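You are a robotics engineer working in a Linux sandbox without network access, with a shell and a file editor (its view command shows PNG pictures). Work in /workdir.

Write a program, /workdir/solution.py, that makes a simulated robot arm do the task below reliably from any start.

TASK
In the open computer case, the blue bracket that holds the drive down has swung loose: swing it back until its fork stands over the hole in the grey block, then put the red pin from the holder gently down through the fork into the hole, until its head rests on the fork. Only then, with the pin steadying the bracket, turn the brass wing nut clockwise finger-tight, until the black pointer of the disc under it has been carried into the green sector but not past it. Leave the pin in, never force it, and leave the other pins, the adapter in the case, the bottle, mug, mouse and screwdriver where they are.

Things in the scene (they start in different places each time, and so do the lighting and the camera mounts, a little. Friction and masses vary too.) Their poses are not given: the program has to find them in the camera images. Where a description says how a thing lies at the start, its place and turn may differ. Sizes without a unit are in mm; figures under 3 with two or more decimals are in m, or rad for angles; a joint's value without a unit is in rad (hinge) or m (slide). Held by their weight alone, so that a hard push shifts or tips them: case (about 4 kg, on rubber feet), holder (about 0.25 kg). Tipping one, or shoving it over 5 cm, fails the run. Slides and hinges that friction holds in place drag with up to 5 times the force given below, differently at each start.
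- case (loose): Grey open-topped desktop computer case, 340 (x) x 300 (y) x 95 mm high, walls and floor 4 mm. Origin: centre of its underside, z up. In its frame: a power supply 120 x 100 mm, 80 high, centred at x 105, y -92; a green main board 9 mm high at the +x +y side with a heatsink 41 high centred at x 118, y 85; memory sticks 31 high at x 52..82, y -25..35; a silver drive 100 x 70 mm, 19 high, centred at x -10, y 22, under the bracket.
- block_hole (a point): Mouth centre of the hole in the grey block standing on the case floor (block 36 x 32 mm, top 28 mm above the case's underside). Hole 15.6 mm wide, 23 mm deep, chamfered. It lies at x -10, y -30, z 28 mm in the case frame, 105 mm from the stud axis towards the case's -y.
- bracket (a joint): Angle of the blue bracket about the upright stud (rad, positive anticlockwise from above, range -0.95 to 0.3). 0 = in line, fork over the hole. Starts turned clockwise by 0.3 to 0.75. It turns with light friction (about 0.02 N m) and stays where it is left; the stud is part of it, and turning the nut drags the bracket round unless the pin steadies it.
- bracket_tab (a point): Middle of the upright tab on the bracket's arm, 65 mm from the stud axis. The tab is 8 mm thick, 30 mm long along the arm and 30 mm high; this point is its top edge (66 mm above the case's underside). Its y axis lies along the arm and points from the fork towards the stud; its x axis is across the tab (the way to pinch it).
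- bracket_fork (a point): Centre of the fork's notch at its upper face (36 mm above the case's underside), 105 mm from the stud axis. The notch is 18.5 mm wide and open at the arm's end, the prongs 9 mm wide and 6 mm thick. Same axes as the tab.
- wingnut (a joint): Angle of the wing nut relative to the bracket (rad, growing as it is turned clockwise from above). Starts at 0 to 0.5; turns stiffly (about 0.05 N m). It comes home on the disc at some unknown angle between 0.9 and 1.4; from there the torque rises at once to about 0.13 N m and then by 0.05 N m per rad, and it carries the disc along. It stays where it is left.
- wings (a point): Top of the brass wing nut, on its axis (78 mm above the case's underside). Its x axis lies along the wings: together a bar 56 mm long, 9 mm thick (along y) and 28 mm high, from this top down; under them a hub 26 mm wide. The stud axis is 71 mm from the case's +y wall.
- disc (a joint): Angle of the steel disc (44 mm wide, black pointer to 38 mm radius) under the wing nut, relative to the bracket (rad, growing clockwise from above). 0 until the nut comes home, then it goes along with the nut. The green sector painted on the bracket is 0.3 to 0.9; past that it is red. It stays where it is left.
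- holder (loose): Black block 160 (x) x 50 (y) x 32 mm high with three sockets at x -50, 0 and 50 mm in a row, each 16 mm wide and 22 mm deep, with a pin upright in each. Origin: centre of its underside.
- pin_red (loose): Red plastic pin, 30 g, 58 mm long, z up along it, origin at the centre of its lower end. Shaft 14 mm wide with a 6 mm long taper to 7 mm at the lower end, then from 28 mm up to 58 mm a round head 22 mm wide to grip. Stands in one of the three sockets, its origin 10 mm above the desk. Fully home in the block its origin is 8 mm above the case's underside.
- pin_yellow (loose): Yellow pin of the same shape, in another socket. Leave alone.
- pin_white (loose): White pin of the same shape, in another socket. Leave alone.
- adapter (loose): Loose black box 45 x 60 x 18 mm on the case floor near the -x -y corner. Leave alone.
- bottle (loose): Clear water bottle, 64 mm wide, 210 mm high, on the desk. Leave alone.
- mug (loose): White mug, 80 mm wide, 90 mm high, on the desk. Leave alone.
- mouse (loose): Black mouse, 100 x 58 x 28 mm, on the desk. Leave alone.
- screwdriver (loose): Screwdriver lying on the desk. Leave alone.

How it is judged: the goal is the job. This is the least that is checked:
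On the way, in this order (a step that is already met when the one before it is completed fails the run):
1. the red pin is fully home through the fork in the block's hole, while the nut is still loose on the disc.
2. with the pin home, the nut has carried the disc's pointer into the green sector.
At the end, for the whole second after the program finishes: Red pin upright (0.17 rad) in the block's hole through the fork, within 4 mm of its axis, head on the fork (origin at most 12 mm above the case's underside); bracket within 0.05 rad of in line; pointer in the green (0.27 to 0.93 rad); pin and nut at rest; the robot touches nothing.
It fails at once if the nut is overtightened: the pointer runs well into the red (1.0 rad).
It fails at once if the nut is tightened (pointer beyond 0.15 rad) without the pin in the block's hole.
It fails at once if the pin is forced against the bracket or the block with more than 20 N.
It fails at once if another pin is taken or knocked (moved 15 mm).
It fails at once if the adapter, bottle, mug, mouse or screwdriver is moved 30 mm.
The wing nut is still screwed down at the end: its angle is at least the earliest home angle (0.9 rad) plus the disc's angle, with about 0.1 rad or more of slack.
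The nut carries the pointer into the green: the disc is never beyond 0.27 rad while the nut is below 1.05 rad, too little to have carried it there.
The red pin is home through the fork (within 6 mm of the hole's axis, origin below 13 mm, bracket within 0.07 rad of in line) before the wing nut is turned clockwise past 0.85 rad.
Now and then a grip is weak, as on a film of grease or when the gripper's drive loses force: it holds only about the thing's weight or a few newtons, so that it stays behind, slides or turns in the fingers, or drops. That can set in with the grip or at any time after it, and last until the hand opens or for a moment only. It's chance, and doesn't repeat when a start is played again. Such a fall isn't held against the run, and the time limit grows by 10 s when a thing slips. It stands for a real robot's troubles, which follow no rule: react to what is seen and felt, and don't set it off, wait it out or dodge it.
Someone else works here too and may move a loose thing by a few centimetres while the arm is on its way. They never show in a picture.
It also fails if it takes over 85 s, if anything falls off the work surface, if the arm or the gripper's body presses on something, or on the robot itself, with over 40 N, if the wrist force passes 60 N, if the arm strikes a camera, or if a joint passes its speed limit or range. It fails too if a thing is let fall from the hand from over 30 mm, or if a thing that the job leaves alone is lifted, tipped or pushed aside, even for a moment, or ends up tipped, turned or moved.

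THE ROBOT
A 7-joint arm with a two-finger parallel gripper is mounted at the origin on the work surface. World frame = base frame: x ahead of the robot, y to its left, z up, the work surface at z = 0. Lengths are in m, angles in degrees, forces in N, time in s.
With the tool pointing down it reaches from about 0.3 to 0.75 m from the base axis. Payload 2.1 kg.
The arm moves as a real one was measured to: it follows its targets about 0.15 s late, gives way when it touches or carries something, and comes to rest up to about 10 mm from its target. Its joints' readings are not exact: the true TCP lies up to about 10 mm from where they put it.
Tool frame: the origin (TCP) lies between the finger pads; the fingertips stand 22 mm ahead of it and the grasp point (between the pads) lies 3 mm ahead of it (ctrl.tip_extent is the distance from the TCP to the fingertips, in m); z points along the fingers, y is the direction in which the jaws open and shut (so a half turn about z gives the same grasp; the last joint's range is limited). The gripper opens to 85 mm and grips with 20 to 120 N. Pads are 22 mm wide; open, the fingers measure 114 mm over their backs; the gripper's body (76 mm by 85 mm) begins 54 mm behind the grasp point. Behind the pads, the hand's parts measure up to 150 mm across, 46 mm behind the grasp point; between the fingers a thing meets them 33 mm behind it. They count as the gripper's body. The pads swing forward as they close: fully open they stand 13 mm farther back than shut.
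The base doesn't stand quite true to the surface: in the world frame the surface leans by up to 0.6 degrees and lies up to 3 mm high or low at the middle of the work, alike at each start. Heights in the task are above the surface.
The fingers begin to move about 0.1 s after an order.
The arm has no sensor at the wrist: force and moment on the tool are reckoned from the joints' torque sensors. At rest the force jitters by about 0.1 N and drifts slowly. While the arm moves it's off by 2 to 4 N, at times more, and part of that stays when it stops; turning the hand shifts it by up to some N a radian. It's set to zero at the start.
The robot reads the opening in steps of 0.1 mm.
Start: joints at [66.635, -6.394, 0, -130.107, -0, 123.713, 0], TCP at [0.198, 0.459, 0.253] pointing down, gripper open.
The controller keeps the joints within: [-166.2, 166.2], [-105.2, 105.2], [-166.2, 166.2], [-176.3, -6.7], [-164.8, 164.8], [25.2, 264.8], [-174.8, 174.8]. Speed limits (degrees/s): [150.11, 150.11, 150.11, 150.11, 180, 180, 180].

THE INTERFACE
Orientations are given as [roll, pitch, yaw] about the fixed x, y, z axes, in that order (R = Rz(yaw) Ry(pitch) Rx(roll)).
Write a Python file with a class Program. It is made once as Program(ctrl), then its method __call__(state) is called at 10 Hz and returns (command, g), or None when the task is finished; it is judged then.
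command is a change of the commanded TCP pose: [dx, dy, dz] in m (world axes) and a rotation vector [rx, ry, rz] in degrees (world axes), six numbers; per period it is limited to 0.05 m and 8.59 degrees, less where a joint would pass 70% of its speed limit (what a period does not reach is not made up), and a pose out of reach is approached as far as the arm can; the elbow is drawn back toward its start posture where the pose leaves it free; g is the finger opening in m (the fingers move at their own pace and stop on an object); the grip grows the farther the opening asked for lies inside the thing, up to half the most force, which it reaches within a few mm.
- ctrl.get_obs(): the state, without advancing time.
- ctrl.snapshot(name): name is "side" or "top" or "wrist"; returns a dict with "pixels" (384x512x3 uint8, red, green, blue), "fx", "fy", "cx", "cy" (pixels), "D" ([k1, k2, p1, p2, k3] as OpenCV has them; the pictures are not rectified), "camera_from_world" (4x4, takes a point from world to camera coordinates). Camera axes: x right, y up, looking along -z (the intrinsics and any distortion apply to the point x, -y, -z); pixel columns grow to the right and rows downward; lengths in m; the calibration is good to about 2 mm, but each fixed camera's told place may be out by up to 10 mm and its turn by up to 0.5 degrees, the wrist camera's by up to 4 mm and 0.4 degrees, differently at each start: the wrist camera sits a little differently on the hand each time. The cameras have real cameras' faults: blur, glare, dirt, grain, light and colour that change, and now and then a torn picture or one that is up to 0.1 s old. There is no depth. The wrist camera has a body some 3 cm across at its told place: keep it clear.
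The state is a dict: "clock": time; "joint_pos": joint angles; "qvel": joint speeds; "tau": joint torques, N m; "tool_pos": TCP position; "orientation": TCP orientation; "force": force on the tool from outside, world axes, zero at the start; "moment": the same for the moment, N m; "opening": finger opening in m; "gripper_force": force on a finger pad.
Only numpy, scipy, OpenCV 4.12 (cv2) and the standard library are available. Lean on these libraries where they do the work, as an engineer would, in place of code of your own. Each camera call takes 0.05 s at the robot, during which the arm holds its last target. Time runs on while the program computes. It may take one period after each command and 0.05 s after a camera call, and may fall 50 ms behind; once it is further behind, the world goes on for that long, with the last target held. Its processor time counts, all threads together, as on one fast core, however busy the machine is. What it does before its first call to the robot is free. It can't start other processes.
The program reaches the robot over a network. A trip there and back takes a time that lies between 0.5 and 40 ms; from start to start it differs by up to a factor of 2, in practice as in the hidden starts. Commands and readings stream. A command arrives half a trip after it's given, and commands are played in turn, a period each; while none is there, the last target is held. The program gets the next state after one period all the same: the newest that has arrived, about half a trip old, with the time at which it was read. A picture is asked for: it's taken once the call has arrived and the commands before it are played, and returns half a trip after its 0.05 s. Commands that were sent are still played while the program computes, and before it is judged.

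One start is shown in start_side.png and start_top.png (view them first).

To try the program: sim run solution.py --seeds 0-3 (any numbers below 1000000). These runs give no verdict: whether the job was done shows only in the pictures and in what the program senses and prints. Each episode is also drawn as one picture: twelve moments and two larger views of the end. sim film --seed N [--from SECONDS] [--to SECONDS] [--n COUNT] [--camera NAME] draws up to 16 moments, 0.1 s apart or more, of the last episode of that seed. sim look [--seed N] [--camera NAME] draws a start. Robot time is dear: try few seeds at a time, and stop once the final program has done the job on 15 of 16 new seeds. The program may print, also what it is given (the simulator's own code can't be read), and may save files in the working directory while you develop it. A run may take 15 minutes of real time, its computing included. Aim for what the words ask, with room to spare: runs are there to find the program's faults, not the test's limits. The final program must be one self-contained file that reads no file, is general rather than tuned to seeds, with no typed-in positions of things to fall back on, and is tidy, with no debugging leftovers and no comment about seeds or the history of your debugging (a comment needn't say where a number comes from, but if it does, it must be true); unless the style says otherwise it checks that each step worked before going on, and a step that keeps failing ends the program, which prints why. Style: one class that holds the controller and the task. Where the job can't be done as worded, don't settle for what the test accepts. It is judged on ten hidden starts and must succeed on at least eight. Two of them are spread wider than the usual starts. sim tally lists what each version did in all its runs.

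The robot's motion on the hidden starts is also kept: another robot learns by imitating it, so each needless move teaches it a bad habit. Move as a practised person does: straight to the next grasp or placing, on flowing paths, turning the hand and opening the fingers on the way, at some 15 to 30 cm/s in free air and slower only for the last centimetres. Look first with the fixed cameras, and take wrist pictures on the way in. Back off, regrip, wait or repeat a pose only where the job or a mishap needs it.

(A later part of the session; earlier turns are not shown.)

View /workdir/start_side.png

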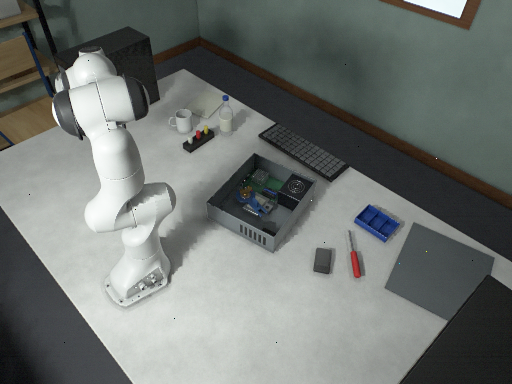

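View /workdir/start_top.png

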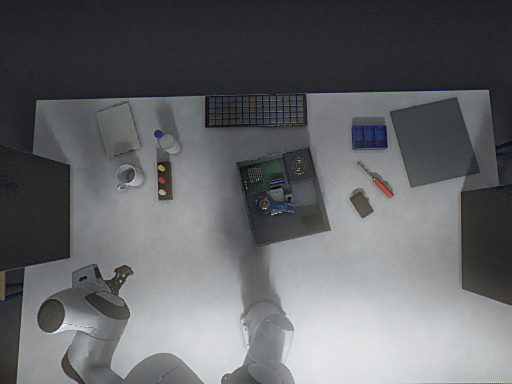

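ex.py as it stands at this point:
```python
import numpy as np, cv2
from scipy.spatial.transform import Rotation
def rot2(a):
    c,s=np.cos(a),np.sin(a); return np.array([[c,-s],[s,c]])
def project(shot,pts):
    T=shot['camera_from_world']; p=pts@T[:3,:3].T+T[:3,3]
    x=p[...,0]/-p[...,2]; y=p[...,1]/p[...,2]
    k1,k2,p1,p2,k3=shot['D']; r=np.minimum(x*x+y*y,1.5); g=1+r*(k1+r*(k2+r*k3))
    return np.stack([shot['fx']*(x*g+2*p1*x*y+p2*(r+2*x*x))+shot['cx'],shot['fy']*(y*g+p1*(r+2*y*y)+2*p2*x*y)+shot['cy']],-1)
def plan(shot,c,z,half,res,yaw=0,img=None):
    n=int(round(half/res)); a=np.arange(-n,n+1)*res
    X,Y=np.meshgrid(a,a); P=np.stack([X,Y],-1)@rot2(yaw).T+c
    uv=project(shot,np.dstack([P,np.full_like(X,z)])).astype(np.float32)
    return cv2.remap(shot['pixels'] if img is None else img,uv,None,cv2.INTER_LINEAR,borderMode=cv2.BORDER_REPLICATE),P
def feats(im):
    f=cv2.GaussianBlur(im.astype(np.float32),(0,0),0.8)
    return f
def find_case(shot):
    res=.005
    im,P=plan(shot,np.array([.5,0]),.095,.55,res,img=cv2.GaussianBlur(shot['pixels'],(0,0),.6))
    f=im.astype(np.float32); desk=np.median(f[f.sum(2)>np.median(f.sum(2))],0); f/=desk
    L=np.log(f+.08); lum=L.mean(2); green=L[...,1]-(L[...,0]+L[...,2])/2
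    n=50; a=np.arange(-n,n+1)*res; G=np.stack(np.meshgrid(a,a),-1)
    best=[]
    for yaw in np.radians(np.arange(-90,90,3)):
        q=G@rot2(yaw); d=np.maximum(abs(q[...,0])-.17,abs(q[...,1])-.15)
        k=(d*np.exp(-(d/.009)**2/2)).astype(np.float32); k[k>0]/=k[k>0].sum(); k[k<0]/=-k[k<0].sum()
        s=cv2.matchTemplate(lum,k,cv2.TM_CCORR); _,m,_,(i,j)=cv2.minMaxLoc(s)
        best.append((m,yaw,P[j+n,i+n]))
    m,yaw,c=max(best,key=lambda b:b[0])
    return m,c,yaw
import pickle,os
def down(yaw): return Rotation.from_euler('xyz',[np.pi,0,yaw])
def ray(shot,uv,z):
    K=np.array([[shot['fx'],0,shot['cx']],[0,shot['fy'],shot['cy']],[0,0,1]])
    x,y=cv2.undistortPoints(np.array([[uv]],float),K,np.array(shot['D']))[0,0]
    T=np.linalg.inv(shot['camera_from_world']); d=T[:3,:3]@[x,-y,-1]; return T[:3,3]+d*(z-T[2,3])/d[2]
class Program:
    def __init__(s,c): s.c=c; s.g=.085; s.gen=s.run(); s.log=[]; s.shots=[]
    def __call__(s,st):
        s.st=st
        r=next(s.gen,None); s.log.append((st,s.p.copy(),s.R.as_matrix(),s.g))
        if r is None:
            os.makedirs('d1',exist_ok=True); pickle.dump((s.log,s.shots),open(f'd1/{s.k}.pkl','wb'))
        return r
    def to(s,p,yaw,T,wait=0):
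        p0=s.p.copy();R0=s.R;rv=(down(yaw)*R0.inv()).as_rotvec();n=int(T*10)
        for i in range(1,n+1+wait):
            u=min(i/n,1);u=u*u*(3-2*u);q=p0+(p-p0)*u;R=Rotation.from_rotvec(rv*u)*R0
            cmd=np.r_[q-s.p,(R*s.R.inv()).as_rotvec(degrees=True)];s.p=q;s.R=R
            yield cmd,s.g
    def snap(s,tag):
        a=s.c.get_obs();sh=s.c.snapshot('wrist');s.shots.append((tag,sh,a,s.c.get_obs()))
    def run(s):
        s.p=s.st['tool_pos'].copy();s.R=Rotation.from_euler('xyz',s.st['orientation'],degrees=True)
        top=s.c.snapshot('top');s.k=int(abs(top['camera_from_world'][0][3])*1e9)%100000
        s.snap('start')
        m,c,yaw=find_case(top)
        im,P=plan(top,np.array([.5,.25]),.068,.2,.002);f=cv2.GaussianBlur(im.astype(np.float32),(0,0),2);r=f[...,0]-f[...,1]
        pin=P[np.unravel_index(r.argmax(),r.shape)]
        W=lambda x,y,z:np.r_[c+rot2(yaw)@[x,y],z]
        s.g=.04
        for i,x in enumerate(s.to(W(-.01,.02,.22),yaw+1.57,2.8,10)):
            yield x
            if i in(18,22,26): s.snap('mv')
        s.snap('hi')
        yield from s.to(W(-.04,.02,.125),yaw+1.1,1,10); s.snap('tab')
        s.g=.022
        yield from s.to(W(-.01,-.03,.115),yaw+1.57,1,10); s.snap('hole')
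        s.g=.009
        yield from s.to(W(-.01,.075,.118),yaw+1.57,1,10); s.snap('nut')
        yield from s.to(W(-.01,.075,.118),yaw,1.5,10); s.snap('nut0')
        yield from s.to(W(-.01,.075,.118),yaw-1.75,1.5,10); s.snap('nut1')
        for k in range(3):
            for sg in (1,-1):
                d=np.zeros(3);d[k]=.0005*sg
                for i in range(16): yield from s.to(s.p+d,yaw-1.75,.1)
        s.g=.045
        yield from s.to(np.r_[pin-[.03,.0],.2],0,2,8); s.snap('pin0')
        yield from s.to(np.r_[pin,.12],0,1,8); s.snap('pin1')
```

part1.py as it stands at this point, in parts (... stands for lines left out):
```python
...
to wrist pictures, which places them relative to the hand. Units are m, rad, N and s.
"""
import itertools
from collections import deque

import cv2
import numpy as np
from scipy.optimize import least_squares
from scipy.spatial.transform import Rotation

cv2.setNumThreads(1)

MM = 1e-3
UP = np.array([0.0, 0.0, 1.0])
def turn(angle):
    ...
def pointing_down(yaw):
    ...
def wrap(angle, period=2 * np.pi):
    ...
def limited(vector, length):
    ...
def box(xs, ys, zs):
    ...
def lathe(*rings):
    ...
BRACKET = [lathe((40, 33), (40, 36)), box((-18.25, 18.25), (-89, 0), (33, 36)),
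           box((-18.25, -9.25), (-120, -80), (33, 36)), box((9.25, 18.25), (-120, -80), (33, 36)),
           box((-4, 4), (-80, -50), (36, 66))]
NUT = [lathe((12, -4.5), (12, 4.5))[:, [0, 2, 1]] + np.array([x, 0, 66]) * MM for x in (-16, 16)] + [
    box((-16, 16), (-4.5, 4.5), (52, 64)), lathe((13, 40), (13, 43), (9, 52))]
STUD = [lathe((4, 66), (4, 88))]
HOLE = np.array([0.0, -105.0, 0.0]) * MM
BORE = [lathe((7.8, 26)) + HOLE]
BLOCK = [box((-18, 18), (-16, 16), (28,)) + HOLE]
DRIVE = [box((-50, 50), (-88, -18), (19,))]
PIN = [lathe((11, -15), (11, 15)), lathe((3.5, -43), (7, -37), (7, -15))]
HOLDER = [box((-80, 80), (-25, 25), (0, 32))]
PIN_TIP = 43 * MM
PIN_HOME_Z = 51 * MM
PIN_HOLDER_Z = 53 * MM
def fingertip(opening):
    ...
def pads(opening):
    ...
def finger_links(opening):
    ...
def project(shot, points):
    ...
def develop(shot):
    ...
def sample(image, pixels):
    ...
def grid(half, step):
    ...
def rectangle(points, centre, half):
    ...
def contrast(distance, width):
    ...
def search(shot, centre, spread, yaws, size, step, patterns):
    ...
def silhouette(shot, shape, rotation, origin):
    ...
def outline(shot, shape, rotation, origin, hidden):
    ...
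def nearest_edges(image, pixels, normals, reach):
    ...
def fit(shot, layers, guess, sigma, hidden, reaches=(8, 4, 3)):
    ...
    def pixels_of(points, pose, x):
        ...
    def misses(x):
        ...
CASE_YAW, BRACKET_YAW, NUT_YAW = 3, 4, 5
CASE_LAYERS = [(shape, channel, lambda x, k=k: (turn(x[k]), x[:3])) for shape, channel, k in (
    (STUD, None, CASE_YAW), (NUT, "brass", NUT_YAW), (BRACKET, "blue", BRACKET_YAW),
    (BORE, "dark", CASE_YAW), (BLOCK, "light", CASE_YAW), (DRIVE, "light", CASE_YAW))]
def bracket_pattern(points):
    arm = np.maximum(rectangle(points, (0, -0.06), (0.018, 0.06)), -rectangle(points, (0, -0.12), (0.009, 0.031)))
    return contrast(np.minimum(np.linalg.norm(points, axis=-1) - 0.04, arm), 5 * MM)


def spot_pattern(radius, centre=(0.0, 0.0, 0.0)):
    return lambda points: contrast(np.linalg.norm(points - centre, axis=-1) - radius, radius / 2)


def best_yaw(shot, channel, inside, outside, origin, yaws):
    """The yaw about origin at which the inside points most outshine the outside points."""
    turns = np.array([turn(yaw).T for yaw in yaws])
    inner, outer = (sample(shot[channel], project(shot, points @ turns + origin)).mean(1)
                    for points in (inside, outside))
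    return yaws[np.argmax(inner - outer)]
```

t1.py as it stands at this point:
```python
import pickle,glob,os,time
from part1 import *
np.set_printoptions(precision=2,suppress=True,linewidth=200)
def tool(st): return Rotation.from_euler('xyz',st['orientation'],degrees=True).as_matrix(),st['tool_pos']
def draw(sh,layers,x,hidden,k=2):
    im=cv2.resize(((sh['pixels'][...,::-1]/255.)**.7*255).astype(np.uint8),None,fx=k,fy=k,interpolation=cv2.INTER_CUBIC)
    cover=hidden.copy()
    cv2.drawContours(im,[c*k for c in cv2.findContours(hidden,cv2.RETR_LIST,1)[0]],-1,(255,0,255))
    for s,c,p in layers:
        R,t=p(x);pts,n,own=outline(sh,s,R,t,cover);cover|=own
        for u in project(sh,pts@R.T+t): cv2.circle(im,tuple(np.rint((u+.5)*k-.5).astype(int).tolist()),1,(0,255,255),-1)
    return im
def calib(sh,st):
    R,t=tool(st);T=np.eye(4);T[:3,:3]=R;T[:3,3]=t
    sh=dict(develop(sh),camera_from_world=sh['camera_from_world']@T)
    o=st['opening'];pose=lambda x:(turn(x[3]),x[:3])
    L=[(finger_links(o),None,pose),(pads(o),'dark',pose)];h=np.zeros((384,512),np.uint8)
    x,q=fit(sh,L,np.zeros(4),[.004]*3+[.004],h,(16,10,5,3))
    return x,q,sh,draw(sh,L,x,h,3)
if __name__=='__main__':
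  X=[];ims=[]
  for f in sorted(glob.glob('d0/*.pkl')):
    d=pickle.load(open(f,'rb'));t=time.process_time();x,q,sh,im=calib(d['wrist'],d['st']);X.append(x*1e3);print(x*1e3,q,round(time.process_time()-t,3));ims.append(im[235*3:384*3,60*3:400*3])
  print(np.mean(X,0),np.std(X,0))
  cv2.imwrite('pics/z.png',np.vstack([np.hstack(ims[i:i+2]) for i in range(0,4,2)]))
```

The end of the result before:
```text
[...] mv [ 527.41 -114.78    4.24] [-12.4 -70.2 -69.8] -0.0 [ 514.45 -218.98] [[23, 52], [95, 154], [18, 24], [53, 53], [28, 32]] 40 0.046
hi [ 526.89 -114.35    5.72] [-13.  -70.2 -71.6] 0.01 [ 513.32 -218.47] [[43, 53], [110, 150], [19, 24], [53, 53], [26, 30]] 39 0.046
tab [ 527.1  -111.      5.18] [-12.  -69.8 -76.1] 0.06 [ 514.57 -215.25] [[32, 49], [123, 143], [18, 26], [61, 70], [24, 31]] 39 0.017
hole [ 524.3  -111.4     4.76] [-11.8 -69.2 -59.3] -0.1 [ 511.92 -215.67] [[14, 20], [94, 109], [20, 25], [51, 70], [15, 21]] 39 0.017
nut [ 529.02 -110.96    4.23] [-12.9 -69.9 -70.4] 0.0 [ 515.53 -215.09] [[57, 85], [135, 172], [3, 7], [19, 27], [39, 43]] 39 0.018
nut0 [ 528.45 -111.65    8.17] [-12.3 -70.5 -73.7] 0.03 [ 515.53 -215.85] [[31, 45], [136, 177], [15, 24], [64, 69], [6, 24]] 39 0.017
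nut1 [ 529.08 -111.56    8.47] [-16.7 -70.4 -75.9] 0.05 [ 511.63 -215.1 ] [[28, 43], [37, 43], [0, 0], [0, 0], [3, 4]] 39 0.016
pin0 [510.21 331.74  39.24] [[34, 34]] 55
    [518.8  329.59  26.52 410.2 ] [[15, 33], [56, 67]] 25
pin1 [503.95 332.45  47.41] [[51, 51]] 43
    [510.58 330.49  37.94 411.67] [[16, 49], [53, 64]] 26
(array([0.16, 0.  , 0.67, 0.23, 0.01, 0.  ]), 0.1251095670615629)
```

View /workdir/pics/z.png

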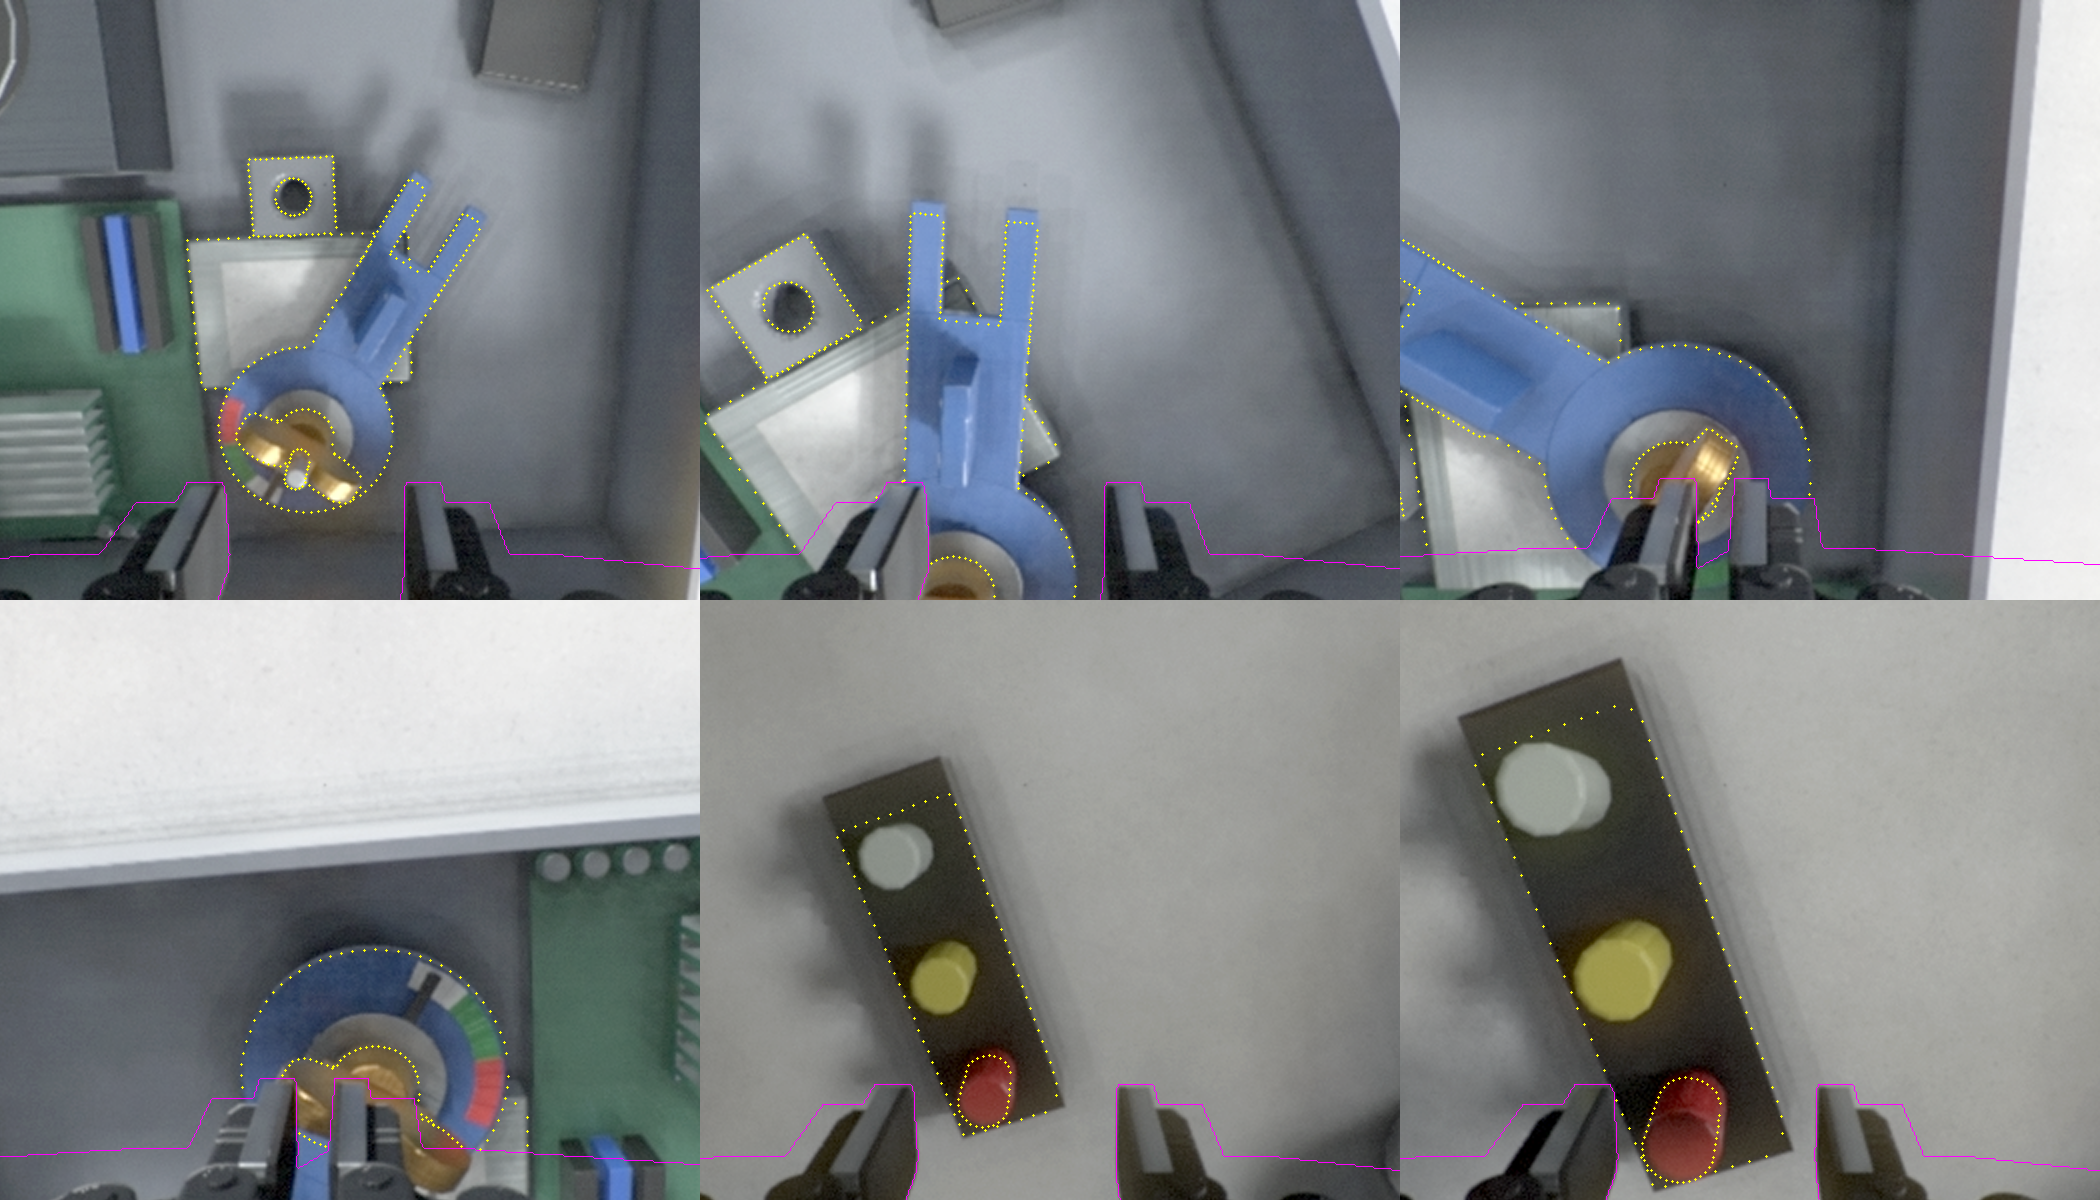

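```bash
cd /workdir; sed -i 's/(-89, 0)/(-91, 0)/; s/(-120, -80)/(-123, -80)/g; s/(0, -0.06), (0.018, 0.06)/(0, -0.06), (0.018, 0.063)/; s/(0.009, 0.031)/(0.009, 0.029)/' part1.py
python3 - <<'E'
s=open('ex.py').read()
s=s[:s.index("        for i,x in enumerate(s.to(W")].replace("'d1'","'d2'").replace("d1/","d2/")+'''
        s.g=.08
        yield from s.to(W(-.01,.06,.22),yaw+1.57,2.8,7); s.snap('a')
        for x,y,z,a in [(-.01,.06,.12,1.57),(-.07,.06,.12,1.57),(.04,.06,.12,1.57),(-.01,.0,.12,1.57),(-.01,.09,.14,1.57),(-.01,.06,.2,1.57),(.0,.05,.2,.7),(0,.05,.12,.7),(0,.03,.12,0),(0,.03,.22,0),(.06,.03,.12,0),(-.03,.03,.12,0),(0,0,.12,-.8),(0,0,.22,-.8),(-.02,-.02,.22,-1.57),(-.02,-.02,.12,-1.57)]:
            yield from s.to(W(x,y,z),yaw+a,1.1,7); s.snap('a')
'''
open('ex2.py','w').write(s)
E
sim run ex2.py --seeds 5-7 | grep -v drawn
cat > t3.py <<'E'
from t1 import *
def fk(q):
    T=np.eye(4)
    for (a,d,al),t in zip([(0,.333,0),(0,0,-1),(0,.316,1),(.0825,0,1),(-.0825,.384,-1),(0,0,1),(.088,0,1)],q):
        al*=np.pi/2;c,s,ca,sa=np.cos(t),np.sin(t),np.cos(al),np.sin(al)
        T=T@np.array([[c,-s,0,a],[s*ca,c*ca,-sa,-sa*d],[s*sa,c*sa,ca,ca*d],[0,0,0,1]])
    return T
for n,f in enumerate(sorted(glob.glob('d2/*.pkl'))):
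    log,shots=pickle.load(open(f,'rb'))
    cal=calib(shots[0][1],shots[0][2])[0]+[0,0,.0018,0];print('cal',cal*1e3)
    c=shots[1][2]['tool_pos']*[1,1,0];O=[]
    for k in range(1,len(shots)):
        tag,sh,a,b=shots[k];R,t=tool(a);T=np.eye(4);T[:3,3]=R@cal[:3]
        sh=dict(develop(sh),camera_from_world=sh['camera_from_world']@T)
        h=silhouette(sh,pads(a['opening'])+finger_links(a['opening']),R,t)
        if k<2:
            s,p,yaw=search(sh,c,.06,np.arange(-1.2,.3,.07),.126,.002,[('blue',.036,bracket_pattern)])
            cy=best_yaw(sh,'dark',lathe((2,26),(5.5,26))+HOLE,lathe((12,28),(14,28))+HOLE,p,np.arange(-.5,.5,.01))
            ny=best_yaw(sh,'brass',box(range(-24,25,4),(-2,2),(60,66,72)),box(range(-24,25,4),(-16,16),(66,)),p,yaw+np.arange(-.9,.4,.05))
            x=np.r_[p,cy,yaw,ny]
        x,q=fit(sh,CASE_LAYERS,x,[.005,.005,.005,.05,.05,.2],h,(12,8,4,3))
        L=[(s_,c_,lambda y,p=p_:(Rotation.from_rotvec([y[6],y[7],0]).as_matrix()@p(y)[0],y[:3])) for s_,c_,p_ in CASE_LAYERS]
        y,_=fit(sh,L,np.r_[x,0,0],[.005,.005,.005,.05,.05,.2,.05,.05],h,(4,3,3))
        print(t*1e3,x[:3]*1e3,x[3:].round(3)*100,(x[4]-x[5]).round(2),np.degrees(y[6:]),q.tolist())
        O.append((np.radians(a['joint_pos']),x.copy(),R,t))
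    def res(v,mode):
        P=[];Y=[]
        for q,x,R,t in O:
            p=x[:3]+turn(x[4])@[0,-.05,.036]
            if mode: D=fk(q+v[:7])@np.linalg.inv(fk(q));P.append(D[:3,:3]@(p+R@v[7:10])+D[:3,3])
            else: P.append(Rotation.from_rotvec(v[:3]+R@[v[3],v[4],0]).apply(p+R@v[7:10]-t)+t)
        P=np.array(P);return np.r_[(P-P.mean(0)).ravel()/.0005,v[:7]/.02,v[7:]/.002]
    for mode in (1,0):
        r=least_squares(res,np.zeros(10),args=(mode,));print(np.degrees(r.x[:7]),r.x[7:]*1e3,r.fun[:-10].reshape(-1,3).std(0)*.5,res(np.zeros(10),1)[:-10].reshape(-1,3).std(0)*.5)
E
python3 t3.py
```

```text
seed 5: ran (35.18 s)
  peaks (forces smoothed over 0.04 s; joint_speed as a share of its limit): {'wrist_N': 0.87, 'joint_speed': 0.35}
seed 6: ran (35.15 s)
  peaks (forces smoothed over 0.04 s; joint_speed as a share of its limit): {'wrist_N': 0.84, 'joint_speed': 0.35}
seed 7: ran (35.21 s)
  peaks (forces smoothed over 0.04 s; joint_speed as a share of its limit): {'wrist_N': 0.83, 'joint_speed': 0.35}
3 run
cal [-0.1   0.73 -0.31 -0.36]
[466.05  24.97 221.13] [481.01  33.13   2.64] [-10.1 -49.3 -71.4] 0.22 [ 0.21 -0.12] [[42, 53], [138, 162], [12, 24], [34, 50], [35, 37]]
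[468.03  24.87 119.85] [479.95  35.55   2.51] [ -9.4 -48.9 -69.2] 0.2 [0.28 0.14] [[60, 86], [160, 194], [15, 29], [34, 66], [33, 38]]
[411.72  33.54 116.72] [480.42  37.46   2.6 ] [ -9.1 -48.6 -66.9] 0.18 [ 0.69 -0.35] [[52, 78], [163, 177], [15, 30], [31, 62], [35, 38]]
[521.25  19.57 119.65] [479.7   33.97   2.34] [-10.4 -49.1 -68.5] 0.19 [-1.45 -1.44] [[43, 54], [160, 195], [20, 29], [35, 66], [28, 42]]
[465.54 -33.29 116.52] [478.26  35.35   2.21] [-10.  -49.2 -72.8] 0.24 [ 0.52 -0.66] [[47, 80], [146, 170], [22, 26], [52, 66], [32, 38]]
[478.22  55.17 135.02] [481.11  35.01   2.89] [ -9.7 -49.  -70.7] 0.22 [-0.1   0.15] [[62, 82], [130, 154], [4, 10], [21, 25], [33, 44]]
[475.4   28.44 195.73] [480.74  33.14   2.76] [ -9.9 -49.2 -70.7] 0.22 [-0.36 -0.27] [[43, 61], [142, 171], [11, 24], [36, 55], [35, 38]]
[480.28  14.81 199.65] [481.24  32.26   3.57] [ -9.7 -49.  -69.2] 0.2 [0.34 0.52] [[46, 61], [152, 170], [19, 24], [28, 49], [34, 36]]
[477.17  14.85 120.44] [480.21  34.24   3.15] [ -9.2 -48.6 -68.2] 0.2 [0.13 0.17] [[63, 88], [166, 194], [18, 27], [35, 62], [33, 42]]
[476.6   -4.1  119.89] [479.95  33.73   3.04] [ -9.5 -48.7 -69.1] 0.2 [-0.46  0.31] [[60, 86], [156, 180], [8, 24], [31, 56], [34, 42]]
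[482.01  -4.19 216.49] [481.28  30.72   4.07] [-10.1 -49.1 -70.5] 0.21 [0.13 0.82] [[46, 62], [141, 157], [20, 24], [24, 40], [35, 40]]
[533.42 -11.67 120.09] [479.83  31.59   2.25] [-10.3 -48.9 -71.4] 0.22 [-0.95 -0.31] [[71, 97], [161, 193], [12, 27], [34, 62], [23, 40]]
[448.36  -2.47 116.9 ] [479.64  34.7    3.47] [ -9.  -48.7 -67.8] 0.19 [-0.96  0.04] [[47, 67], [169, 185], [10, 16], [28, 35], [36, 42]]
[471.4  -33.41 120.76] [478.79  33.12   2.82] [ -9.7 -48.7 -71.4] 0.23 [-0.53  0.29] [[65, 94], [148, 180], [5, 24], [30, 55], [35, 41]]
[478.55 -34.1  216.31] [480.24  29.58   3.57] [-10.4 -49.1 -70.3] 0.21 [-1.29  0.58] [[42, 64], [138, 159], [11, 24], [23, 39], [37, 39]]
[458.77 -53.04 215.57] [478.87  29.22   2.82] [-10.7 -49.4 -73.5] 0.24 [-1.85  0.48] [[52, 79], [131, 158], [13, 24], [26, 42], [37, 40]]
[449.17 -51.82 119.6 ] [477.88  33.32   2.95] [-10.8 -49.  -71.6] 0.23 [-2.41 -0.28] [[74, 114], [142, 170], [11, 24], [32, 58], [26, 40]]
[ 0.    0.47 -0.22 -0.19  0.99 -0.4   0.78] [-0.9   0.2  -0.34] [0.23 0.31 0.55] [1.   2.06 0.5 ]
[ 1.09  0.31 -1.63  0.18 -0.36  0.    0.  ] [-0.75  0.38  0.06] [0.33 0.49 0.75] [1.   2.06 0.5 ]
cal [-2.9  -1.29  2.26  5.83]
[560.79 145.12 219.21] [571.04 154.77   3.4 ] [  -8.6  -81.2 -128.9] 0.48 [-0.73 -0.45] [[36, 57], [137, 158], [14, 24], [52, 55], [28, 29]]
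[558.36 144.13 119.58] [569.73 157.47   2.61] [  -8.1  -80.9 -130.3] 0.49 [-1.04 -0.35] [[54, 78], [156, 189], [8, 28], [57, 70], [28, 29]]
[502.01 154.11 116.48] [569.79 159.33   3.46] [  -7.8  -80.5 -133.1] 0.53 [-0.87 -0.4 ] [[32, 50], [155, 181], [9, 30], [55, 70], [31, 33]]
[610.37 142.17 120.04] [569.7  156.19   2.19] [  -8.8  -81.  -131. ] 0.5 [-0.55 -0.63] [[49, 52], [168, 213], [25, 29], [49, 70], [29, 32]]
[555.76  88.36 116.55] [568.4  157.49   1.71] [  -8.   -80.7 -133. ] 0.52 [ 1.23 -1.03] [[37, 70], [151, 196], [23, 26], [61, 70], [31, 32]]
[563.26 177.72 140.41] [570.71 157.52   1.9 ] [  -7.8  -80.7 -128.1] 0.47 [-0.49 -0.55] [[56, 80], [149, 177], [0, 5], [25, 26], [37, 39]]
[565.19 150.93 196.24] [570.89 155.17   3.36] [  -8.3  -81.  -127.7] 0.47 [-1.2  -0.38] [[47, 62], [145, 165], [12, 24], [56, 61], [29, 30]]
[571.27 135.02 198.41] [570.65 154.9    2.92] [  -8.1  -80.8 -127. ] 0.46 [-0.97 -1.17] [[40, 59], [152, 169], [7, 24], [42, 56], [29, 30]]
[567.15 133.74 120.43] [569.77 157.05   1.8 ] [  -7.4  -80.5 -131.7] 0.51 [-0.92 -0.83] [[59, 83], [159, 192], [8, 26], [37, 70], [31, 39]]
[568.46 112.81 117.69] [569.17 156.28   1.74] [  -7.2  -80.6 -127.5] 0.47 [ 0.06 -0.75] [[56, 91], [166, 187], [9, 24], [51, 68], [25, 37]]
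[571.51 117.6  216.65] [570.83 153.91   2.68] [  -8.   -80.8 -127.9] 0.47 [-0.14 -1.04] [[40, 57], [148, 166], [14, 24], [35, 49], [34, 37]]
[622.83 108.75 120.49] [569.85 154.91   1.85] [  -8.9  -81.4 -134.2] 0.53 [-1.38  0.11] [[56, 98], [88, 111], [7, 26], [50, 70], [27, 37]]
[538.77 118.66 116.73] [569.44 157.47   2.25] [  -7.1  -80.5 -133.7] 0.53 [ 1.58 -0.28] [[32, 57], [153, 172], [4, 14], [36, 44], [29, 37]]
[561.11  82.45 120.92] [568.27 156.01   1.93] [  -7.7  -80.6 -128.5] 0.48 [-0.8  -1.11] [[57, 97], [174, 191], [10, 24], [44, 65], [23, 38]]
[568.11  87.58 216.43] [570.58 153.35   2.63] [  -8.9  -81.  -128.5] 0.48 [-0.84 -0.3 ] [[43, 63], [143, 160], [13, 24], [42, 47], [31, 32]]
[547.21  70.73 215.81] [570.05 153.1    2.14] [  -8.7  -81.2 -130.7] 0.49 [ 0.05 -0.02] [[57, 75], [139, 158], [14, 24], [41, 47], [34, 37]]
[538.9   67.85 119.6 ] [568.39 156.48   2.82] [  -8.8  -80.9 -131.8] 0.51 [-2.21 -0.  ] [[57, 87], [143, 166], [14, 24], [50, 67], [20, 37]]
[-0.   -0.2  -0.5  -0.56  1.09 -0.28  0.26] [-0.42  0.07 -0.13] [0.23 0.19 0.41] [0.84 1.58 0.59]
[ 1.12  0.75 -1.26  0.07  0.06  0.    0.  ] [-0.9   0.26  0.17] [0.31 0.4  0.63] [0.84 1.58 0.59]
cal [-0.23 -1.62 -2.25  0.01]
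[480.72 -47.01 221.17] [488.45 -40.44   2.04] [ 18.6 -56.2 -86.8] 0.31 [-0.05  0.48] [[33, 57], [129, 158], [13, 24], [39, 55], [29, 30]]
[482.09 -47.19 119.5 ] [487.41 -38.14   3.32] [ 18.8 -55.8 -87.9] 0.32 [-1.76 -0.56] [[52, 82], [161, 192], [18, 30], [36, 70], [21, 33]]
[426.88 -53.87 116.58] [487.17 -36.47   3.4 ] [ 20.1 -55.2 -87.7] 0.32 [-0.4   0.47] [[53, 78], [158, 183], [11, 31], [45, 70], [22, 34]]
[534.87 -40.43 119.64] [487.36 -39.69   3.41] [ 18.6 -55.9 -87.8] 0.32 [-0.98  0.52] [[46, 46], [185, 216], [18, 30], [35, 70], [28, 38]]
[ 498.09 -106.99  115.66] [485.5  -39.01   2.3 ] [ 18.9 -56.5 -91.8] 0.35 [-0.32 -0.03] [[42, 65], [148, 182], [21, 27], [51, 70], [24, 32]]
[487.26 -17.58 135.22] [488.51 -38.15   3.03] [ 19.1 -55.6 -87.8] 0.32 [-1.53 -0.42] [[44, 84], [157, 185], [0, 9], [11, 28], [31, 39]]
[490.08 -44.08 195.51] [488.27 -40.34   2.83] [ 18.5 -56.2 -86.3] 0.3 [-0.85  0.3 ] [[37, 64], [136, 166], [10, 24], [44, 61], [30, 31]]
[497.38 -54.12 199.54] [488.21 -41.71   4.12] [ 19.3 -55.5 -87.3] 0.32 [-0.94 -0.12] [[37, 62], [155, 174], [10, 24], [51, 57], [22, 29]]
[494.14 -54.38 120.43] [487.64 -39.48   3.6 ] [ 19.6 -55.4 -87.3] 0.32 [-0.34  0.31] [[59, 89], [172, 196], [12, 27], [50, 70], [20, 37]]
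[494.52 -73.65 121.91] [487.17 -40.18   3.37] [ 19.8 -55.  -88. ] 0.33 [0.31 0.69] [[55, 91], [166, 190], [4, 24], [49, 68], [22, 37]]
[504.42 -74.2  216.58] [488.01 -43.48   3.72] [ 19.  -55.6 -88.6] 0.33 [-0.2   0.45] [[42, 60], [147, 169], [15, 24], [36, 50], [26, 38]]
[555.09 -65.9  120.27] [487.68 -41.53   1.79] [ 19.  -55.5 -87.7] 0.32 [-1.67 -0.51] [[65, 102], [81, 99], [5, 27], [29, 70], [31, 37]]
[471.52 -77.1  116.85] [486.65 -39.57   3.48] [ 20.4 -54.7 -79.8] 0.25 [-0.05  0.16] [[45, 75], [162, 174], [4, 14], [40, 48], [23, 36]]
[ 503.01 -104.01  120.5 ] [486.15 -40.98   3.35] [ 18.8 -55.2 -88.5] 0.33 [-0.28  0.65] [[71, 96], [158, 193], [11, 24], [43, 66], [25, 37]]
[ 508.88 -104.05  216.49] [486.98 -44.32   3.55] [ 18.3 -55.8 -91.8] 0.36 [-2.46  0.2 ] [[47, 67], [135, 163], [13, 24], [35, 48], [33, 37]]
[ 495.02 -127.65  215.45] [485.28 -44.81   2.32] [ 18.5 -56.  -90.7] 0.35 [-1.32  1.13] [[53, 80], [130, 159], [15, 24], [31, 48], [30, 38]]
[ 484.83 -126.18  119.71] [485.22 -41.     3.51] [ 18.2 -55.7 -90.4] 0.35 [-1.07  1.07] [[69, 111], [141, 174], [14, 24], [34, 67], [24, 37]]
[-0.    0.53 -0.24  0.09  1.03 -0.58  0.55] [-1.01 -0.27 -0.1 ] [0.21 0.32 0.61] [1.07 2.12 0.63]
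[ 1.1   0.13 -1.4   0.54 -0.23 -0.   -0.  ] [-0.91  0.47  0.12] [0.37 0.41 0.72] [1.07 2.12 0.63]
```

```bash
cd /workdir; python3 - <<'E'
s=open('part1.py').read()
s=s[:s.index("def best_yaw")]
s=s.replace("from scipy.optimize","from scipy.ndimage import gaussian_filter1d\nfrom scipy.optimize")
s+='''def best_yaw(shot, channel, inside, outside, origin, yaws, cap=25.0):
    """(score up to 1, yaw) for the turn about origin at which inside points most outshine their outside partners."""
    turns = np.array([turn(yaw).T for yaw in yaws])
    inner, outer = (sample(shot[channel], project(shot, points @ turns + origin)) for points in (inside, outside))
    scores = np.clip((inner - outer) / cap, -0.5, 1).mean(1)
    return scores.max(), yaws[np.argmax(scores)]


def spots(shot, channel, centre, spread, radius, count):
    """The strongest round spots at the height of centre, as (score, place)."""
    step = radius / 5
    area = grid(spread, step) + centre
    scores = cv2.filter2D(sample(shot[channel], project(shot, area)), -1, spot_pattern(radius)(grid(2.5 * radius, step)))
    found = []
    for _ in range(count):
        _, score, _, peak = cv2.minMaxLoc(scores)
        found.append((score, area[peak[::-1]]))
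        cv2.circle(scores, peak, 10, 0, -1)
    return found


def find_case(shot, rough):
    """Case parameters from a wrist picture, when the case may be some centimetres from rough."""
    _, stud, bracket = search(shot, rough[:3], 0.066, rough[BRACKET_YAW] + np.arange(-0.49, 0.5, 0.07), 0.129, 3 * MM,
                              [("blue", 36 * MM, bracket_pattern)])
    _, case = best_yaw(shot, "dark", lathe((2, 26), (5, 26)) + HOLE, lathe((12, 28), (14, 28)) + HOLE,
                       stud, bracket + np.arange(-0.3, 0.95, 0.01))
    along = range(-24, 25, 4)
    _, nut = best_yaw(shot, "brass", box(along, (-2, 2), (62, 70)), box(along, (-16, 16), (62, 70)),
                      stud, rough[NUT_YAW] - rough[BRACKET_YAW] + bracket + np.arange(-0.6, 0.6, 0.04))
    return np.r_[stud, case, bracket, nut]


def find_holder(shot, centre, spread, count):
    """The red spot that has the holder's outline round it: ([head x, y, z, holder yaw], socket) or None."""
    def rim(gap):
        return np.vstack([box(range(-70, 71, 20), (-25 - gap, 25 + gap), (28,)),
                          box((-80 - gap, 80 + gap), range(-16, 17, 8), (28,))])

    found = []
    for redness, head in spots(shot, "red", centre, spread, 12 * MM, count):
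        for socket in (0.0, 50 * MM):
            shift = [socket, 0, PIN_HOLDER_Z]
            score, yaw = best_yaw(shot, "dark", rim(-6) - shift, rim(9) - shift, head,
                                  np.arange(-np.pi, np.pi, 0.05), cap=14.0)
            if redness > 2 and score > 0.35:
                found.append((score * min(redness, 10), np.r_[head, yaw], socket))
    return max(found, key=lambda item: item[0])[1:] if found else None


def read_pointer(shot, case, hidden):
    """The pointer's angle on the dial, or None if no dark radial stripe is seen."""
    angles = np.arange(-0.15, 1.3, 0.01)
    turns = np.array([turn(case[BRACKET_YAW] - angle).T for angle in angles])
    value = np.log(cv2.GaussianBlur(shot["pixels"], (0, 0), 0.8).max(2).astype(np.float32) + 15)
    hidden = hidden | silhouette(shot, NUT, turn(case[NUT_YAW]), case[:3])
    lines = [project(shot, box((x,), range(25, 37), (38,)) @ turns + case[:3]) for x in (-3.8, -0.8, 0.8, 3.8)]
    left, inner_left, inner_right, right = (sample(value, line) for line in lines)
    depth = np.clip(np.minimum(left, right) - (inner_left + inner_right) / 2, -0.4, 0.4)
    depth[sum(sample(hidden, line) for line in lines) > 0] = 0
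    scores = gaussian_filter1d(depth.mean(1), 1.5)
    return angles[np.argmax(scores)] if scores.max() > 0.07 else None


def rounded_path(corners, radius):
    """Points 1 mm apart along a polyline with its corners rounded off."""
    def even(points):
        along = np.r_[0, np.cumsum(np.linalg.norm(np.diff(points, axis=0), axis=1))]
        stops = np.linspace(0, along[-1], int(along[-1] / MM) + 2)
        return np.column_stack([np.interp(stops, along, column) for column in np.transpose(points)])

    margin = int(4 * radius / MM)
    padded = np.pad(even(corners), ((margin, margin), (0, 0)), "reflect", reflect_type="odd")
    return even(gaussian_filter1d(padded, radius / MM, axis=0)[margin:-margin])
'''
open('part1.py','w').write(s)
E
cat > t4.py <<'E'
from t1 import *
ims=[]
for f in sorted(glob.glob('d0/*.pkl'),key=os.path.getmtime):
    d=pickle.load(open(f,'rb'));t=time.process_time();sh=develop(d['top'])
    s,c,yaw=search(sh,np.array([.52,0,0]),.36,np.arange(-np.pi,np.pi,.09),.24,.008,[
      ('dark',.095,lambda p:contrast(rectangle(p,(0,0),(.17,.15)),.01)),
      ('green',.009,lambda p:contrast(rectangle(p,(.1,.05),(.055,.08)),.015)),
      ('blue',.036,spot_pattern(.04,(-.01,.075,0)))])
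    stud=c+turn(yaw)@[-.01,.075,0]
    s2,stud2,b=search(sh,stud,.016,yaw+np.arange(-.95,.3,.06),.132,.004,[('blue',.036,bracket_pattern)])
    m=1-silhouette(sh,[box((-170,170),(-150,150),(95,))],turn(yaw),c)
    sh['red']*=m;sh['blue']*=m
    h,so=find_holder(sh,np.array([.5,0,.06]),.55,8)
    (sb,bo),=spots(sh,'blue',np.r_[h[:2],.205],.25,.015,1)
    print(round(s),c[:2],round(yaw,2),round(s2),round(b-yaw,2),h,so,round(spots(sh,'red',h[:3],.04,.012,1)[0][0]),'bottle',round(sb),bo[:2],round(np.linalg.norm((bo-h[:3])[:2]),3),'wall',rectangle((h[:3]-c)@turn(yaw),(0,0),(.17,.15)).round(3),round(time.process_time()-t,2))
    im=sh['pixels'][...,::-1].copy()
    for p in (stud2+.036*UP,stud2+turn(b)@HOLE+.036*UP,h[:3],bo,h[:3]-turn(h[3])@[so+.08,0,.03]): cv2.circle(im,tuple(project(sh,p).astype(int).tolist()),6,(0,255,0))
    ims.append(im[110:270,120:370])
cv2.imwrite('pics/z.png',np.vstack([np.hstack(ims[i:i+8]) for i in range(0,32,8)]))
E
python3 t4.py
```

View /workdir/pics/z.png

```text
40 [ 0.51 -0.18] -0.08 31 -0.65 [0.48 0.35 0.06 0.41] 0.05 73 bottle 84 [0.7  0.37] 0.217 wall 0.37 0.13
36 [ 0.72 -0.35] -2.87 17 -0.77 [ 0.35  0.38  0.06 -2.89] 0.05 57 bottle 5 [0.46 0.37] 0.108 wall 0.655 0.12
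32 [ 0.47 -0.18] -0.17 17 -0.65 [ 0.44  0.33  0.06 -0.24] 0.0 55 bottle 9 [0.69 0.45] 0.279 wall 0.347 0.13
43 [ 0.8  -0.36] 2.35 21 0.19 [0.61 0.28 0.06 0.06] 0.05 58 bottle 54 [0.69 0.38] 0.124 wall 0.418 0.12
36 [ 0.78 -0.34] 2.44 18 0.25 [0.38 0.25 0.06 2.91] 0.05 49 bottle 3 [0.52 0.  ] 0.286 wall 0.522 0.13
36 [0.56 0.08] -0.08 24 -0.71 [ 0.53  0.32  0.06 -0.04] 0.05 47 bottle 83 [0.72 0.34] 0.197 wall 0.083 0.12
41 [ 0.8  -0.36] 2.35 20 0.19 [ 0.33  0.3   0.06 -2.99] 0.05 75 bottle 26 [0.46 0.06] 0.28 wall 0.632 0.11
38 [ 0.5  -0.11] 0.19 26 -0.77 [ 0.68  0.21  0.06 -0.34] 0.05 61 bottle 51 [0.69 0.43] 0.222 wall 0.133 0.12
30 [0.56 0.01] 0.1 21 -0.65 [ 0.42  0.24  0.06 -3.09] 0.05 46 bottle 5 [0.53 0.49] 0.274 wall 0.095 0.12
44 [ 0.78 -0.35] 2.44 21 -0.47 [ 0.43  0.24  0.06 -3.09] 0.05 67 bottle 59 [0.66 0.36] 0.255 wall 0.484 0.13
44 [ 0.53 -0.12] 0.01 39 -0.53 [ 0.4   0.22  0.06 -0.24] 0.0 67 bottle 9 [0.41 0.03] 0.186 wall 0.192 0.12
53 [ 0.53 -0.03] 0.19 49 -0.71 [ 0.51  0.23  0.06 -3.04] 0.05 77 bottle 63 [0.64 0.36] 0.187 wall 0.106 0.12
29 [ 0.58 -0.03] -0.08 18 -0.35 [ 0.56  0.36  0.06 -2.74] 0.0 36 bottle 65 [0.74 0.36] 0.186 wall 0.241 0.12
39 [ 0.7  -0.34] -2.96 16 -0.95 [0.56 0.45 0.06 0.21] 0.05 77 bottle 86 [0.73 0.39] 0.183 wall 0.646 0.13
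38 [ 0.57 -0.17] 0.19 25 -0.53 [ 0.36  0.36  0.06 -2.89] 0.05 78 bottle 12 [0.18 0.54] 0.248 wall 0.41 0.12
39 [ 0.8  -0.36] 2.26 17 -0.23 [ 0.53  0.21  0.06 -0.19] 0.05 52 bottle 81 [0.69 0.38] 0.232 wall 0.437 0.12
41 [ 0.78 -0.36] 2.44 18 -0.47 [ 0.34  0.38  0.06 -2.74] 0.05 71 bottle 7 [0.43 0.37] 0.09 wall 0.649 0.12
37 [ 0.76 -0.34] 2.71 18 -0.11 [ 0.37  0.25  0.06 -2.89] 0.05 51 bottle 8 [0.14 0.5 ] 0.331 wall 0.438 0.12
35 [ 0.81 -0.35] 2.35 16 0.13 [0.48 0.4  0.06 0.06] 0.05 57 bottle 59 [0.67 0.36] 0.195 wall 0.598 0.12
57 [ 0.8  -0.35] 2.26 26 0.01 [ 0.61  0.27  0.06 -0.14] 0.05 61 bottle 109 [0.7  0.37] 0.13 wall 0.434 0.13
35 [ 0.72 -0.36] -2.87 17 -0.77 [ 0.41  0.3   0.06 -0.24] 0.0 86 bottle 5 [0.66 0.32] 0.25 wall 0.568 0.13
38 [ 0.8  -0.35] 2.35 18 -0.47 [ 0.51  0.2   0.06 -2.79] 0.05 52 bottle 54 [0.68 0.38] 0.244 wall 0.432 0.13
47 [ 0.78 -0.36] 2.44 21 -0.47 [0.49 0.36 0.06 3.01] 0.05 46 bottle 52 [0.7  0.35] 0.21 wall 0.519 0.13
40 [ 0.78 -0.36] 2.44 19 0.13 [ 0.63  0.33  0.06 -0.24] 0.05 61 bottle 64 [0.71 0.42] 0.119 wall 0.398 0.12
36 [ 0.78 -0.34] 2.44 17 0.19 [0.45 0.48 0.06 0.61] 0.05 64 bottle 41 [0.67 0.42] 0.225 wall 0.619 0.13
29 [ 0.56 -0.19] 0.01 21 -0.71 [0.6  0.26 0.06 2.56] 0.0 47 bottle 64 [0.72 0.38] 0.174 wall 0.301 0.13
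42 [ 0.5  -0.07] 0.1 26 -0.47 [ 0.59  0.38  0.06 -0.39] 0.05 45 bottle 55 [0.69 0.41] 0.106 wall 0.288 0.12
38 [ 0.56 -0.1 ] 0.19 30 -0.71 [ 0.41  0.32  0.06 -2.94] 0.0 66 bottle 8 [0.21 0.48] 0.253 wall 0.299 0.12
34 [ 0.8  -0.35] 2.35 17 0.19 [ 0.41  0.39  0.06 -2.39] 0.0 72 bottle 4 [0.38 0.32] 0.081 wall 0.637 0.13
33 [ 0.5  -0.03] -0.08 23 -0.41 [ 0.46  0.21  0.06 -0.39] 0.0 54 bottle 72 [0.68 0.41] 0.298 wall 0.091 0.13
36 [ 0.79 -0.35] 2.44 16 0.25 [ 0.38  0.42  0.06 -2.69] 0.05 72 bottle 35 [0.63 0.41] 0.249 wall 0.645 0.12
37 [ 0.81 -0.36] 2.35 19 0.25 [ 0.4   0.43  0.06 -2.69] 0.05 72 bottle 4 [0.22 0.48] 0.183 wall 0.679 0.13
```

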